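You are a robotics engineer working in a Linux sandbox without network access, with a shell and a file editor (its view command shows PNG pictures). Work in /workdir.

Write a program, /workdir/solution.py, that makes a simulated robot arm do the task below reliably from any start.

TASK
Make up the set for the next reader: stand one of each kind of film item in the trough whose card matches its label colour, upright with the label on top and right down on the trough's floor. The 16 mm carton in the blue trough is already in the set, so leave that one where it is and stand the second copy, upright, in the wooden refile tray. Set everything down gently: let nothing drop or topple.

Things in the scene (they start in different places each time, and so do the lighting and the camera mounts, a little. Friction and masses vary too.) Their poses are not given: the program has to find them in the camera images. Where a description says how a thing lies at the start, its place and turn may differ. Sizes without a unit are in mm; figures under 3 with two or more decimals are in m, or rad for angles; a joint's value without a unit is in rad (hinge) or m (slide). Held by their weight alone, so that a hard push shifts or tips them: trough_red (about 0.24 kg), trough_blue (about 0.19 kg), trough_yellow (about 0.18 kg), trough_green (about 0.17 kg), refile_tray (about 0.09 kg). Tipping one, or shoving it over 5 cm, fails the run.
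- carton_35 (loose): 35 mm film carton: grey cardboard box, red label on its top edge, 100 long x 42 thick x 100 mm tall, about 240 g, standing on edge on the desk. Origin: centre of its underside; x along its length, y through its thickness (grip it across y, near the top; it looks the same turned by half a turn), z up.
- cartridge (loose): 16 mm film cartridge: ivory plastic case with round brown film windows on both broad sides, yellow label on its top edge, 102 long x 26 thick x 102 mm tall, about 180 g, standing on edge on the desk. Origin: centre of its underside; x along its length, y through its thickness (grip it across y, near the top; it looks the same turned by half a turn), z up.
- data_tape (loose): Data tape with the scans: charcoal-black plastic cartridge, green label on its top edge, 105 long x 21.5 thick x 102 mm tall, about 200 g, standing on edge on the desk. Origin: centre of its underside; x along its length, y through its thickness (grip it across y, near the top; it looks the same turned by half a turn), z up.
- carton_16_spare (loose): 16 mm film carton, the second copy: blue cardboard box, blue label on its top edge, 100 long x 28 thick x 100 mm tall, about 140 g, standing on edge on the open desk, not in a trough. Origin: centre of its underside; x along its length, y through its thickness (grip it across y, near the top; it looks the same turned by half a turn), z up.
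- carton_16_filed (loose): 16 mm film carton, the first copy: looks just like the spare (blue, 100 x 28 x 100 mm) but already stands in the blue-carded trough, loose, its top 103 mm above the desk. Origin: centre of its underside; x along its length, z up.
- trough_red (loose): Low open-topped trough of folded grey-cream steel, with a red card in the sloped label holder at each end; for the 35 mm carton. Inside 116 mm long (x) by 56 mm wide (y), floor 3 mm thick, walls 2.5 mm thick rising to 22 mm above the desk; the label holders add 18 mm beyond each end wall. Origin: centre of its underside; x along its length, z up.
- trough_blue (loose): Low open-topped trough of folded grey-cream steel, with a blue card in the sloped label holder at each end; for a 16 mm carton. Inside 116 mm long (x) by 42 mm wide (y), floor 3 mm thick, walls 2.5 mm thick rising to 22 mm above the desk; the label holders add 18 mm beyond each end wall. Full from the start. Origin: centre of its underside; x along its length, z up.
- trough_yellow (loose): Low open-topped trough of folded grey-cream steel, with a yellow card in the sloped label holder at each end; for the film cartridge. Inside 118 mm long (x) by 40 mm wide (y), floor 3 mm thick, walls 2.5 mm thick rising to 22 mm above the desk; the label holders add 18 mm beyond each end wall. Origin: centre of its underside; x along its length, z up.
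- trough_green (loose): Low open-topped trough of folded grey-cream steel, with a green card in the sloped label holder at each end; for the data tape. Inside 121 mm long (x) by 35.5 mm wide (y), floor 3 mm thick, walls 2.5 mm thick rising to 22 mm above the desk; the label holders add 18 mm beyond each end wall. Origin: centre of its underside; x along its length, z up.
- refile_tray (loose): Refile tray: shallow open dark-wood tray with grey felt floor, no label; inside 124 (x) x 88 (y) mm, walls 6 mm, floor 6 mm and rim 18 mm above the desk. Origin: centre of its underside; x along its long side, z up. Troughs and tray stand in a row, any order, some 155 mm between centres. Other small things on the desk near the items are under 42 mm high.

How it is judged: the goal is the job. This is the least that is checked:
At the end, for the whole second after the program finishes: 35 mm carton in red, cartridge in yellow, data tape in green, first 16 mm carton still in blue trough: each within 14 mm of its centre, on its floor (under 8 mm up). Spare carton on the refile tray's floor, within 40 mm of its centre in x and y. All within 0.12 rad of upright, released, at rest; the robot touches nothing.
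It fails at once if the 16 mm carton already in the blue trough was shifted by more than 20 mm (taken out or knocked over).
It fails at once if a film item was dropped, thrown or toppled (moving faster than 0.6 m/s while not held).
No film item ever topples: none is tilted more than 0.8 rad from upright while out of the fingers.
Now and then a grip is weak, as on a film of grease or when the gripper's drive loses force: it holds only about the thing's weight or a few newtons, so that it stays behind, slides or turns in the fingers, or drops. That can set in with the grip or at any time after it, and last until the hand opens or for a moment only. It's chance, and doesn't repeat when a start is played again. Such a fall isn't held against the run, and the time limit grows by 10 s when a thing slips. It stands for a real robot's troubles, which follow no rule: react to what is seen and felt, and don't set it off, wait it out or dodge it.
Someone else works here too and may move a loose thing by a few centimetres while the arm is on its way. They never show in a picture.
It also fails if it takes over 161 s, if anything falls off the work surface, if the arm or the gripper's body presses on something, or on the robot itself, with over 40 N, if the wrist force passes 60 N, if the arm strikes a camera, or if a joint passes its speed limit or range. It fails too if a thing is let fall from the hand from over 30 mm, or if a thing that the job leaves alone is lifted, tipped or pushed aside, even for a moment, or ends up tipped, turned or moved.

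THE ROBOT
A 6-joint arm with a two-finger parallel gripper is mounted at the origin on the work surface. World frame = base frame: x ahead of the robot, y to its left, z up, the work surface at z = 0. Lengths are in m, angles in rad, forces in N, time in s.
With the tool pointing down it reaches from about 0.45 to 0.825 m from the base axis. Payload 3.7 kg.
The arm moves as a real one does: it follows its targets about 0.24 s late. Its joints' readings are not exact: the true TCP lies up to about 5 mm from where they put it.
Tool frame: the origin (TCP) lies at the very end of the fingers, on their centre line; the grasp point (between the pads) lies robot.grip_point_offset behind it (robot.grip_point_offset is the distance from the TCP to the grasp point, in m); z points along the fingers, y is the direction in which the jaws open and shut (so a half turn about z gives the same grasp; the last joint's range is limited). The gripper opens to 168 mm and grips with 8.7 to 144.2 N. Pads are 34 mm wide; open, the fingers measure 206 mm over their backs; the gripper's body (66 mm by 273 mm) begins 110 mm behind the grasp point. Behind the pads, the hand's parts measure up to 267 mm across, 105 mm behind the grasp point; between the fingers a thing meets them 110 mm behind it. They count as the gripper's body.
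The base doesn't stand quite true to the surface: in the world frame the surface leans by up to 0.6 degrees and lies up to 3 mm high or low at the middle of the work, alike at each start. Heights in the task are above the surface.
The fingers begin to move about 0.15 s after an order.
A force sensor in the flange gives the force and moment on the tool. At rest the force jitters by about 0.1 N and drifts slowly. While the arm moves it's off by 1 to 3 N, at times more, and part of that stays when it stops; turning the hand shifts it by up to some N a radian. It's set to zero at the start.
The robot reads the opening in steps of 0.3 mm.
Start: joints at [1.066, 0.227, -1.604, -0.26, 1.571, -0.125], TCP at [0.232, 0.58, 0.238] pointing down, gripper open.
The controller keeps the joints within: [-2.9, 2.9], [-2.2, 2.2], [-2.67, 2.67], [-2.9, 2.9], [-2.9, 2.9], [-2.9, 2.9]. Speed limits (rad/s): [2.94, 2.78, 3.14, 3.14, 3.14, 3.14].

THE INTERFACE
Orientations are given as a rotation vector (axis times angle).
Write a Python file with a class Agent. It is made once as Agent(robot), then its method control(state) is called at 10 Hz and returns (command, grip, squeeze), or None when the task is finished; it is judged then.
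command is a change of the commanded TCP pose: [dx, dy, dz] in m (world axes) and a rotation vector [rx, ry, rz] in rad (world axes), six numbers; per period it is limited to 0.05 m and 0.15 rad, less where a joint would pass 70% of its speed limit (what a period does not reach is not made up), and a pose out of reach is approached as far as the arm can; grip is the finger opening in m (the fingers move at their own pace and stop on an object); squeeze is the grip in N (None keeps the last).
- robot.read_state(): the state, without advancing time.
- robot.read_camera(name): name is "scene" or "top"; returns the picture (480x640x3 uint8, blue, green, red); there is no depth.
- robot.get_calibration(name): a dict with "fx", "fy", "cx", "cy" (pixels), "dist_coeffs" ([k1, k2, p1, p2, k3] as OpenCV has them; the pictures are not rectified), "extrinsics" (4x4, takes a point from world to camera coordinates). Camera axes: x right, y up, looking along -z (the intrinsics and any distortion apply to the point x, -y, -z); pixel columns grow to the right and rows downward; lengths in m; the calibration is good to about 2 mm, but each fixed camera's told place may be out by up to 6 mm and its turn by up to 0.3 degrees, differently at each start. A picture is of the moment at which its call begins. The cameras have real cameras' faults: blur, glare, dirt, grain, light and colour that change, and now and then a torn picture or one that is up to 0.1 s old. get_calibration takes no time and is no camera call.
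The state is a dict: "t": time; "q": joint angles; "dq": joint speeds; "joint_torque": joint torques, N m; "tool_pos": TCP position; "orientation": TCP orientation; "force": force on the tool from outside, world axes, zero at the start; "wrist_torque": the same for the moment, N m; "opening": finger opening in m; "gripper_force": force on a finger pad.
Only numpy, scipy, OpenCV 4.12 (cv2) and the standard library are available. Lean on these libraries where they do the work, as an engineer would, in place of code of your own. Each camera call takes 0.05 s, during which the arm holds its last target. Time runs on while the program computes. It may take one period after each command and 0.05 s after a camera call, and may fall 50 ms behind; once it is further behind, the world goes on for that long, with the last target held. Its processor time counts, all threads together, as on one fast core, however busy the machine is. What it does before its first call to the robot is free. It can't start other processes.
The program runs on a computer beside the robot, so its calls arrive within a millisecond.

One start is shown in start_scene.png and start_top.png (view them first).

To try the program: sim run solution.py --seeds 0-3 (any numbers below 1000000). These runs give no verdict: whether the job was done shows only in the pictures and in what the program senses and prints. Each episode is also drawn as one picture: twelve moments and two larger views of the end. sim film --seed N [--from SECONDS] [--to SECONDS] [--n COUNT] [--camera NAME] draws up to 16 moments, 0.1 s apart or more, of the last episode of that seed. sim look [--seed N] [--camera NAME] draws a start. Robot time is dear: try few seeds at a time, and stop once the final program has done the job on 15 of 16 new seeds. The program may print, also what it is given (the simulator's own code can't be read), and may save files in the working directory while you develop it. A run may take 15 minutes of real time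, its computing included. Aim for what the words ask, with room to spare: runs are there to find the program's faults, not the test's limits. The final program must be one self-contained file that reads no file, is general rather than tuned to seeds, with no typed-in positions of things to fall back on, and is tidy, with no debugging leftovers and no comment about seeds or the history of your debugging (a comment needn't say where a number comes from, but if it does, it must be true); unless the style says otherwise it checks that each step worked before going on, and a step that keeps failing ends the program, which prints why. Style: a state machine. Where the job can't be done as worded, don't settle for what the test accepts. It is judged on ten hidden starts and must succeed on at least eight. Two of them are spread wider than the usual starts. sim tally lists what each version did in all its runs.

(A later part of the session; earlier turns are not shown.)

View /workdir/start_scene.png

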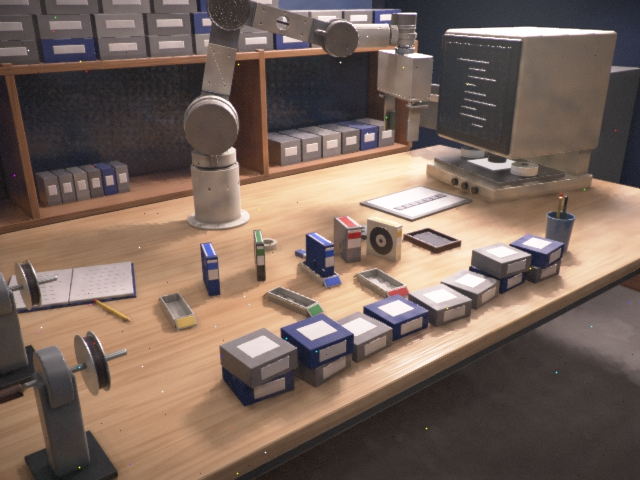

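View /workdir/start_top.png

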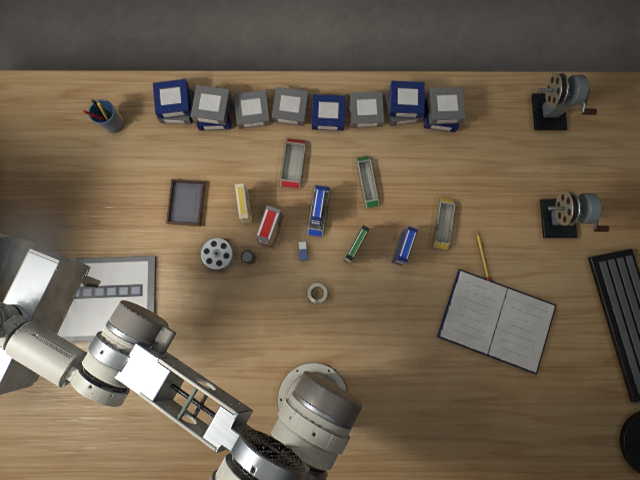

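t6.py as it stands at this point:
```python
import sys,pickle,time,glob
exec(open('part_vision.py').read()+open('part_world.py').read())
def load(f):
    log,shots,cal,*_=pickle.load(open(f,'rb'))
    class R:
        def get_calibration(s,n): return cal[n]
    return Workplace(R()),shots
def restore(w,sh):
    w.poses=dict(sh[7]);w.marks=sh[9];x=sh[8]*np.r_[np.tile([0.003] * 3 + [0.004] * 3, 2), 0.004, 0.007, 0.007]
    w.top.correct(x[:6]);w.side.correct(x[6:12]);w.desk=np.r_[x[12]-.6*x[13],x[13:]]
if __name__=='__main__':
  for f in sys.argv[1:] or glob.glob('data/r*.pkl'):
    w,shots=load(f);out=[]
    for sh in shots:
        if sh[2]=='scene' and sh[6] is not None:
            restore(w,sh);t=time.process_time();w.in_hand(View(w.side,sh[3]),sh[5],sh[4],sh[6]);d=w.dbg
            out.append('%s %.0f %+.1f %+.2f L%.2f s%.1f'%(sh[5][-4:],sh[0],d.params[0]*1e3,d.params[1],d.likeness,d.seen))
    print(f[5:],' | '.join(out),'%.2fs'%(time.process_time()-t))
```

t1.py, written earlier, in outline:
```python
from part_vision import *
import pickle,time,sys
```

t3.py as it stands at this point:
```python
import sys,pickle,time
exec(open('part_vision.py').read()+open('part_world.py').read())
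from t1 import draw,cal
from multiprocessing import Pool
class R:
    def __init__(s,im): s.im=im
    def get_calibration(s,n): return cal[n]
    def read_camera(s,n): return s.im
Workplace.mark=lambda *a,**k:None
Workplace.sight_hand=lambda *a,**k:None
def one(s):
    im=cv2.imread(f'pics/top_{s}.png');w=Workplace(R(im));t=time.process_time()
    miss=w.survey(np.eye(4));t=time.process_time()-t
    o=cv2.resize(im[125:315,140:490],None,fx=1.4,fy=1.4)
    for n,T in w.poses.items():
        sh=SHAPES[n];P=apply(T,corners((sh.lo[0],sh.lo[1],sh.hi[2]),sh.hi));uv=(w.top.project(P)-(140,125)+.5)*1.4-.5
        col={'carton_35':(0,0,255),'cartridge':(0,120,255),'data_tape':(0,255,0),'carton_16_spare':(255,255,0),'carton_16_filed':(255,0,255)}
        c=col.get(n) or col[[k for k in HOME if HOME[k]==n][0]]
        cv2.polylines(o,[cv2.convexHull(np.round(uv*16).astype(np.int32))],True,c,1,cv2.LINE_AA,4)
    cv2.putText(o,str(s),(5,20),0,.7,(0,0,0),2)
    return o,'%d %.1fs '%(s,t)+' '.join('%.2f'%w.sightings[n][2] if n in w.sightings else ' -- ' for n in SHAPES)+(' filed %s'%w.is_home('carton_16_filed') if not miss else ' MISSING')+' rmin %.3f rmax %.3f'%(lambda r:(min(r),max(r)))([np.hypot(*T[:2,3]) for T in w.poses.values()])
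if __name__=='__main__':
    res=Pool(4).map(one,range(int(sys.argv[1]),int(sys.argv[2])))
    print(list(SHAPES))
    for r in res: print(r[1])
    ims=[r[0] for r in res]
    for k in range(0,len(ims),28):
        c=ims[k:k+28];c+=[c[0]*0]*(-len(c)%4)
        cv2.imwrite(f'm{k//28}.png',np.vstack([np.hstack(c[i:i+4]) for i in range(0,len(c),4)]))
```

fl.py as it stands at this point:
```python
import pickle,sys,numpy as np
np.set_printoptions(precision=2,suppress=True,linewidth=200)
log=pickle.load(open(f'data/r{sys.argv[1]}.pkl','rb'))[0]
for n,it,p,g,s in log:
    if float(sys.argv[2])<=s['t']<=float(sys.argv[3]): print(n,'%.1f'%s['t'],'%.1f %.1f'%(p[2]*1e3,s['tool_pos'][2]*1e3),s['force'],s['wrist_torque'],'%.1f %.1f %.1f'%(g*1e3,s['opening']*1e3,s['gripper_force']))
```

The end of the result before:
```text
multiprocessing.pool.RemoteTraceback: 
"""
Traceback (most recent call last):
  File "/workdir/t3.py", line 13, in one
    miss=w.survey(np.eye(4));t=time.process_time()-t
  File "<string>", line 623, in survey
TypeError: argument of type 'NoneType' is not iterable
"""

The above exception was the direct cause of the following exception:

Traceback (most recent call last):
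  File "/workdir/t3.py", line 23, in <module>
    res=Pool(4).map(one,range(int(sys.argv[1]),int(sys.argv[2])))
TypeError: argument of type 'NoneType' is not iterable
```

```bash
cd /workdir; sed -i 's/Workplace.mark=lambda \*a,\*\*k:None/Workplace.mark=lambda *a,**k:[]/' t3.py;  OMP_NUM_THREADS=1 python3 t3.py 1 113 2>&1| grep -v 'filed True'; sim run inj.py --seeds 11 | cut -c1-230;  sim run dev.py --seeds 54 | cut -c1-230
```

```text
['carton_35', 'cartridge', 'data_tape', 'carton_16_spare', 'carton_16_filed', 'trough_red', 'trough_yellow', 'trough_green', 'trough_blue', 'refile_tray']
seed 11: ran (52.42 s, 4.17 s of it while the program computed)
  peaks (forces smoothed over 0.04 s; joint_speed as a share of its limit): {'wrist_N': 4.53, 'joint_speed': 0.36}
  printed:
    id 188564
    17 s: cannot bring carton_35 over trough_red
    25 s: cannot bring carton_35 over trough_red
    34 s: cannot bring carton_35 over trough_red
    42 s: cannot bring carton_35 over trough_red
    51 s: cannot bring carton_35 over trough_red
    Stopped at 51 s: too many setbacks; the last: cannot bring carton_35 over trough_red
      dips [] hands top/side 1 6
       cartridge [-201.   328.6] -0.349;   data_tape [ -87.3 -285.3] -0.705;   carton_16_spare [-279.5 -356.8] -0.608;   carton_16_filed [-3.5  1. ] 0.026;
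seed 11 drawn, picture: /workdir/pics/film_13_11.png
1 run
seed 54: ran (148.88 s, 7.73 s of it while the program computed)
  peaks (forces smoothed over 0.04 s; joint_speed as a share of its limit): {'wrist_N': 13.13, 'joint_speed': 0.36}; upsets: ['carton_35 was moved 30 mm at 5.7 s']
  printed:
    id 13308
    14 s: cartridge slipped on lifting
      34.7 cartridge contact +0.7 mm
    50 s: data_tape slipped on lifting
    64 s: no firm grip on data_tape
    83 s: cannot bring data_tape over trough_green
      93.6 data_tape contact +0.7 mm
    114 s: cannot bring carton_16_spare over refile_tray
    122 s: cannot bring carton_16_spare over refile_tray
    131 s: cannot bring carton_16_spare over refile_tray
    139 s: cannot bring carton_16_spare over refile_tray
    148 s: cannot bring carton_16_spare over refile_tray
    Stopped at 148 s: too many setbacks; the last: cannot bring carton_16_spare over refile_tray
      dips [] hands top/side 8 18
       carton_35 [  65.8 -547.5] -0.051;   cartridge [-1.3 -0.4] 0.010;   data_tape [0.7 1.6] 0.009;   carton_16_filed [-1.2  1.2] -0.014;
seed 54 drawn, picture: /workdir/pics/film_14_54.png
1 run
```

```bash
cd /workdir; python3 fl.py 188564 14 18; python3 fl.py 13308 61.5 65;  python3 fl.py 13308 111 115; cat > t7.py <<'E'
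from t6 import *
from t1 import draw
w,shots=load(f'data/r{sys.argv[1]}.pkl');ims=[]
for sh in shots:
    if sh[2]=='scene' and sh[6] is not None and len(ims)<12 and sh[0]>float(sys.argv[2]):
        restore(w,sh);g=w.in_hand(View(w.side,sh[3]),sh[5],sh[4],sh[6])
        u=np.round(w.side.project(sh[4][:3,3])[0]).astype(int)-45
        o=cv2.resize(cv2.getRectSubPix(sh[3],(90,90),(u+44.5).tolist()),None,fx=5,fy=5,interpolation=cv2.INTER_CUBIC)
        draw(o,w.side,SHAPES[sh[5]],sh[4]@sh[6],5,u,(0,0,255))
        if g is not None: draw(o,w.side,SHAPES[sh[5]],sh[4]@g,5,u);print(sh[0],sh[5],(g[:3,3]*1e3).round(1),g[0,2].round(3))
        cv2.putText(o,'%.0f'%sh[0],(5,25),0,.9,(0,0,0),2);ims.append(o)
ims+=[ims[0]*0]*(-len(ims)%4)
cv2.imwrite('z.png',np.vstack([np.hstack(ims[i:i+4]) for i in range(0,len(ims),4)]))
E
python3 t7.py 13308 0
```

View /workdir/z.png

```text
carry 14.0 188.9 187.0 [ 0.23  1.66 -1.1 ] [-0.16 -0.23  0.03] 0.0 41.6 40.0
carry 14.1 188.9 186.4 [-0.69 -0.03 -2.04] [-0.29 -0.22  0.02] 0.0 41.6 40.0
carry 14.2 189.0 185.9 [ 0.12 -0.47 -2.37] [-0.35 -0.19  0.03] 0.0 41.6 40.0
carry 14.3 189.0 185.5 [-0.7  -1.36 -2.51] [-0.35 -0.14  0.03] 0.0 41.6 40.0
carry 14.4 187.9 185.6 [-1.19 -0.44 -2.43] [-0.31 -0.09  0.02] 0.0 41.6 40.0
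carry 14.5 182.2 186.9 [-0.91 -0.03 -1.42] [-0.16 -0.06  0.02] 0.0 41.6 40.0
carry 14.6 170.8 188.5 [-0.74  1.45 -0.59] [-0.08 -0.08  0.02] 0.0 41.6 40.0
carry 14.7 155.5 187.9 [-1.32  1.85 -0.02] [-0.03 -0.03  0.02] 0.0 41.6 40.0
carry 14.8 139.5 183.1 [-1.26  1.57  0.09] [-0.04 -0.04  0.01] 0.0 41.6 40.0
carry 14.9 126.3 172.1 [-0.52  0.96 -0.05] [-0.03 -0.02  0.  ] 0.0 41.6 40.0
carry 15.0 118.4 158.0 [-1.    1.2  -1.52] [-0.04 -0.02  0.01] 0.0 41.6 40.0
carry 15.1 116.0 143.4 [-1.09  0.94 -1.07] [-0.04 -0.05  0.01] 0.0 41.6 40.0
carry 15.2 116.0 130.7 [-1.97  1.33 -2.65] [-0.03 -0.05  0.02] 0.0 41.6 40.0
carry 15.3 116.0 122.2 [-1.46  0.98 -3.25] [-0.03 -0.03  0.01] 0.0 41.6 40.0
carry 15.4 116.0 118.6 [-1.33  1.45 -2.24] [-0.03 -0.04  0.01] 0.0 41.6 40.0
carry 15.5 116.0 117.9 [-1.58  1.63 -1.64] [-0.05 -0.04  0.02] 0.0 41.6 40.0
carry 15.6 116.0 117.7 [-1.    1.5  -1.31] [-0.04 -0.04  0.02] 0.0 41.6 40.0
carry 15.7 116.0 117.2 [-0.64  1.11 -1.11] [-0.04 -0.03  0.02] 0.0 41.6 40.0
carry 15.8 116.0 116.7 [-1.16  0.95 -1.1 ] [-0.03 -0.04  0.01] 0.0 41.6 40.0
carry 15.9 116.0 116.4 [-0.97  0.68 -1.22] [-0.03 -0.04  0.01] 0.0 41.6 40.0
carry 16.0 116.0 116.2 [-0.89  1.04 -1.32] [-0.03 -0.03  0.01] 0.0 41.6 40.0
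carry 16.1 116.0 116.2 [-0.95  0.98 -1.45] [-0.04 -0.03  0.01] 0.0 41.6 40.0
carry 16.2 116.0 116.1 [-0.99  0.99 -1.67] [-0.04 -0.02  0.01] 0.0 41.6 40.0
carry 16.3 116.0 116.1 [-0.86  0.99 -1.25] [-0.03 -0.03  0.01] 0.0 41.6 40.0
carry 16.4 116.0 116.1 [-1.    0.99 -1.31] [-0.03 -0.03  0.01] 0.0 41.6 40.0
withdraw 16.5 118.8 116.1 [-0.87  1.15 -1.29] [-0.03 -0.03  0.02] 0.0 41.6 40.0
withdraw 16.6 131.9 116.1 [-0.94  0.97 -1.58] [-0.04 -0.03  0.02] 0.0 41.6 40.0
withdraw 16.7 153.5 115.9 [-1.26  1.02 -2.18] [-0.06 -0.08  0.02] 0.0 41.6 40.0
withdraw 16.8 174.7 118.7 [-2.07  1.67 -4.73] [-0.02  0.01  0.02] 0.0 41.6 40.0
withdraw 16.9 186.8 130.8 [-1.2   1.29 -3.56] [-0.04 -0.03  0.01] 0.0 41.6 40.0
withdraw 17.0 189.0 149.2 [-1.27  0.08 -2.34] [-0.04 -0.03  0.01] 0.0 41.6 40.0
withdraw 17.1 189.4 167.8 [-1.14  0.44 -1.06] [-0.02 -0.03  0.01] 0.0 41.6 40.0
withdraw 17.2 190.1 180.6 [-1.26  1.6   0.1 ] [ 0.02 -0.06  0.02] 0.0 41.6 40.0
withdraw 17.3 191.3 185.6 [-0.98  2.14 -0.78] [ 0.12 -0.1   0.02] 0.0 41.6 40.0
withdraw 17.4 192.9 187.2 [ 0.05  3.43 -1.43] [ 0.19 -0.17  0.02] 0.0 41.6 40.0
withdraw 17.5 194.9 188.5 [ 1.39  3.81 -1.99] [ 0.22 -0.2   0.02] 0.0 41.6 40.0
withdraw 17.6 197.2 189.8 [ 0.98  3.1  -1.71] [ 0.18 -0.22  0.02] 0.0 41.6 40.0
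withdraw 17.7 199.8 191.3 [ 0.7   1.96 -1.9 ] [ 0.14 -0.24  0.02] 0.0 41.6 40.0
withdraw 17.8 202.5 193.4 [ 0.94  2.14 -1.56] [ 0.02 -0.22  0.02] 0.0 41.6 40.0
withdraw 17.9 205.1 195.8 [-0.93  1.66 -0.28] [-0.09 -0.17  0.01] 0.0 41.6 40.0
grip 61.6 89.8 95.1 [-1.81  3.22 -0.02] [ 0.07  0.05 -0.11] 49.5 49.6 0.0
grip 61.7 89.8 92.6 [-2.07  3.37  0.18] [ 0.07  0.03 -0.12] 49.5 49.6 0.0
grip 61.8 89.8 90.8 [-2.21  2.9  -0.26] [ 0.06  0.04 -0.1 ] 49.5 49.6 0.0
grip 61.9 89.8 90.2 [-2.06  3.37 -0.19] [ 0.06  0.04 -0.12] 49.5 49.6 0.0
grip 62.0 87.9 90.2 [-1.85  3.18  0.25] [ 0.07  0.04 -0.12] 49.5 49.6 0.0
grip 62.1 78.9 90.2 [-1.77  3.36 -0.19] [ 0.07  0.03 -0.12] 49.5 49.6 0.0
grip 62.2 65.7 89.8 [-2.41  3.66  0.21] [ 0.08  0.06 -0.13] 49.5 49.6 0.0
grip 62.3 55.2 87.2 [-2.38  2.72  0.82] [ 0.06  0.05 -0.1 ] 49.5 49.6 0.0
grip 62.4 51.9 79.7 [-2.58  2.92  1.01] [ 0.06  0.04 -0.11] 49.5 49.6 0.0
grip 62.5 51.8 68.8 [-1.88  3.36 -0.3 ] [ 0.07  0.04 -0.12] 49.5 49.6 0.0
grip 62.6 51.8 58.8 [-1.93  3.67 -0.7 ] [ 0.07  0.06 -0.12] 49.5 49.6 0.0
grip 62.7 51.8 53.4 [-1.68  3.4  -0.52] [ 0.06  0.05 -0.11] 49.5 49.6 0.0
grip 62.8 51.8 52.6 [-2.36  3.33 -0.27] [ 0.06  0.03 -0.12] 49.5 49.6 0.0
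grip 62.9 51.8 53.1 [-2.49  3.59  0.51] [ 0.07  0.04 -0.12] 49.5 49.6 0.0
grip 63.0 51.8 53.1 [-2.45  3.58  0.11] [ 0.07  0.06 -0.12] 49.5 49.6 0.0
grip 63.1 51.8 52.7 [-2.54  3.18 -0.07] [ 0.06  0.07 -0.11] 49.5 49.6 0.0
grip 63.2 51.8 52.3 [-2.43  2.87 -0.06] [ 0.06  0.05 -0.1 ] 45.9 49.6 0.0
grip 63.3 51.8 52.1 [-2.25  2.93  0.02] [ 0.06  0.06 -0.11] 42.3 49.6 0.0
grip 63.4 51.8 52.0 [-2.18  2.8   0.09] [ 0.06  0.06 -0.1 ] 38.7 47.4 0.0
grip 63.5 51.8 51.9 [-2.39  3.    0.09] [ 0.06  0.06 -0.1 ] 35.1 44.1 0.0
grip 63.6 51.8 51.9 [-2.19  3.    0.28] [ 0.07  0.07 -0.1 ] 31.5 40.4 0.0
grip 63.7 51.8 51.9 [-2.39  2.93  0.21] [ 0.06  0.06 -0.1 ] 27.9 36.8 0.0
grip 63.8 51.8 51.9 [-2.23  3.07  0.37] [ 0.06  0.06 -0.09] 24.3 33.1 0.0
grip 63.9 51.8 51.8 [-2.33  2.96  0.35] [ 0.07  0.06 -0.1 ] 20.7 29.5 0.0
grip 64.0 51.8 51.8 [-2.2   2.72  0.38] [ 0.06  0.07 -0.1 ] 17.1 26.1 0.0
grip 64.1 51.8 51.8 [-2.02  3.23  0.64] [ 0.14  0.05 -0.11] 13.5 22.5 0.2
grip 64.2 51.8 51.8 [-2.16  2.64 -0.18] [ 0.02  0.04 -0.09] 13.5 21.3 40.0
grip 64.3 51.8 51.8 [-1.92  2.83 -0.12] [ 0.02  0.04 -0.1 ] 0.0 21.3 40.0
grip 64.4 51.8 51.8 [-2.38  3.36  0.05] [ 0.14  0.07 -0.1 ] 0.0 21.6 3.9
let_go 64.5 51.8 51.8 [-2.46  3.13 -0.24] [ 0.14  0.08 -0.1 ] 0.0 21.6 3.2
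let_go 64.6 51.8 51.8 [-2.62  3.01  0.06] [ 0.15  0.08 -0.1 ] 0.0 21.6 3.2
let_go 64.7 51.8 51.8 [-2.28  3.03 -0.05] [ 0.14  0.07 -0.09] 25.2 21.6 3.2
let_go 64.8 51.8 51.8 [-2.67  3.19 -0.08] [ 0.15  0.07 -0.1 ] 28.8 21.6 3.2
let_go 64.9 51.8 51.8 [-2.48  3.03  0.11] [ 0.05  0.07 -0.1 ] 32.3 23.7 0.0
let_go 65.0 51.8 51.8 [-2.23  2.9   0.35] [ 0.05  0.06 -0.09] 35.9 27.1 0.0
carry 111.1 189.4 187.9 [-2.3   0.8  -0.58] [-0.16  0.01 -0.11] 0.0 27.7 39.9
carry 111.2 189.5 188.1 [-3.07  0.89 -1.02] [-0.17  0.05 -0.12] 0.0 27.7 39.9
carry 111.3 189.5 188.3 [-2.8   1.47 -0.64] [-0.17  0.05 -0.13] 0.0 27.7 39.9
carry 111.4 189.5 188.4 [-2.99  1.16 -1.57] [-0.2   0.08 -0.1 ] 0.0 27.7 39.9
carry 111.5 188.5 188.7 [-2.78  1.48 -1.57] [-0.11  0.06 -0.13] 0.0 27.7 39.9
carry 111.6 182.8 189.2 [-2.34  2.31 -1.41] [-0.03  0.06 -0.1 ] 0.0 27.7 39.9
carry 111.7 171.4 189.0 [-2.61  2.87 -1.44] [ 0.05  0.09 -0.11] 0.0 27.7 39.9
carry 111.8 156.1 188.2 [-2.33  2.97 -0.22] [ 0.03  0.02 -0.1 ] 0.0 27.7 39.9
carry 111.9 140.0 182.8 [-1.93  3.67 -0.14] [ 0.06  0.04 -0.13] 0.0 27.7 39.9
carry 112.0 126.9 172.1 [-2.95  3.49 -0.97] [ 0.05  0.07 -0.11] 0.0 27.7 39.9
carry 112.1 119.0 158.2 [-1.85  2.71 -0.96] [ 0.04  0.04 -0.11] 0.0 27.7 39.9
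carry 112.2 116.6 143.7 [-2.64  3.14 -1.37] [ 0.04  0.04 -0.1 ] 0.0 27.7 39.9
carry 112.3 116.5 130.9 [-2.54  3.26 -1.68] [ 0.04  0.05 -0.1 ] 0.0 27.7 39.9
carry 112.4 116.5 122.4 [-2.82  3.2  -2.39] [ 0.07  0.06 -0.11] 0.0 27.7 39.9
carry 112.5 116.5 118.9 [-2.07  2.69 -1.87] [ 0.05  0.06 -0.11] 0.0 27.7 39.9
carry 112.6 116.5 118.2 [-2.31  2.94 -1.02] [ 0.05  0.07 -0.11] 0.0 27.7 39.9
carry 112.7 116.5 118.0 [-2.62  3.17 -0.51] [ 0.06  0.08 -0.12] 0.0 27.7 39.9
carry 112.8 116.5 117.6 [-2.53  3.07 -1.38] [ 0.07  0.06 -0.11] 0.0 27.7 39.9
carry 112.9 116.5 117.1 [-2.59  3.   -1.  ] [ 0.05  0.06 -0.11] 0.0 27.7 39.9
carry 113.0 116.5 116.8 [-2.41  3.33 -1.2 ] [ 0.06  0.05 -0.12] 0.0 27.7 39.9
carry 113.1 116.5 116.7 [-2.62  3.12 -1.37] [ 0.06  0.06 -0.12] 0.0 27.7 39.9
carry 113.2 116.5 116.6 [-2.9   3.15 -1.27] [ 0.05  0.07 -0.12] 0.0 27.7 39.9
carry 113.3 116.5 116.6 [-2.71  3.44 -1.15] [ 0.06  0.06 -0.11] 0.0 27.7 39.9
carry 113.4 116.5 116.5 [-2.81  3.26 -1.06] [ 0.07  0.07 -0.12] 0.0 27.7 39.9
carry 113.5 116.5 116.5 [-2.92  3.34 -0.96] [ 0.06  0.07 -0.11] 0.0 27.7 39.9
withdraw 113.6 119.2 116.5 [-2.88  3.   -1.19] [ 0.06  0.06 -0.11] 0.0 27.7 39.9
withdraw 113.7 132.3 116.5 [-2.63  3.19 -1.29] [ 0.06  0.06 -0.11] 0.0 27.7 39.9
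withdraw 113.8 153.9 116.3 [-2.57  2.84 -1.85] [ 0.04  0.01 -0.11] 0.0 27.7 39.9
withdraw 113.9 175.1 119.1 [-3.59  2.76 -4.85] [ 0.05  0.06 -0.1 ] 0.0 27.7 39.9
withdraw 114.0 187.3 131.2 [-2.78  2.95 -3.75] [ 0.05  0.03 -0.11] 0.0 27.7 39.9
withdraw 114.1 189.6 149.7 [-2.87  3.15 -1.21] [ 0.05  0.01 -0.12] 0.0 27.7 39.9
withdraw 114.2 190.0 168.2 [-2.11  2.85 -0.49] [ 0.05  0.01 -0.1 ] 0.0 27.7 39.9
withdraw 114.3 190.9 181.1 [-1.94  3.15 -0.15] [ 0.11 -0.03 -0.1 ] 0.0 27.7 39.9
withdraw 114.4 192.4 186.1 [-0.81  4.09 -0.91] [ 0.22 -0.08 -0.11] 0.0 27.7 39.9
withdraw 114.5 194.4 187.9 [-0.21  5.84 -2.02] [ 0.29 -0.15 -0.12] 0.0 27.7 39.9
withdraw 114.6 196.9 189.3 [-1.13  4.15 -1.03] [ 0.3  -0.14 -0.11] 0.0 27.7 39.9
withdraw 114.7 199.8 191.0 [-0.68  4.18 -1.33] [ 0.28 -0.18 -0.11] 0.0 27.7 39.9
withdraw 114.8 202.8 192.9 [ 1.87  4.74 -2.94] [ 0.18 -0.21 -0.1 ] 0.0 27.7 39.9
withdraw 114.9 205.9 195.3 [-0.65  4.16 -1.88] [ 0.09 -0.13 -0.1 ] 0.0 27.7 39.9
withdraw 115.0 208.8 198.2 [-1.12  4.34 -0.72] [ 0.01 -0.1  -0.11] 0.0 27.7 39.9
13.55 cartridge [  5.4   0.  -54.2] -0.077
27.2083 cartridge [  4.4   0.  -53.5] -0.063
30.7583 cartridge [ -1.2   0.  -51.7] 0.017
34.8 cartridge [  1.8  -0.  -53.2] -0.026
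49.7083 data_tape [ -7.1   0.  -44.9] 0.101
78.3917 data_tape [ -4.3   0.  -48.2] 0.061
85.4417 data_tape [ -0.2   0.  -48.1] 0.002
89.6333 data_tape [ -2.3  -0.  -50.7] 0.033
93.6917 data_tape [ -1.2   0.  -50.5] 0.017
108.5167 carton_16_spare [ -1.7  -0.  -50.9] 0.024
117.0667 carton_16_spare [ -0.7   0.  -48.3] 0.011
125.5417 carton_16_spare [ -0.4   0.  -49.2] 0.005
```

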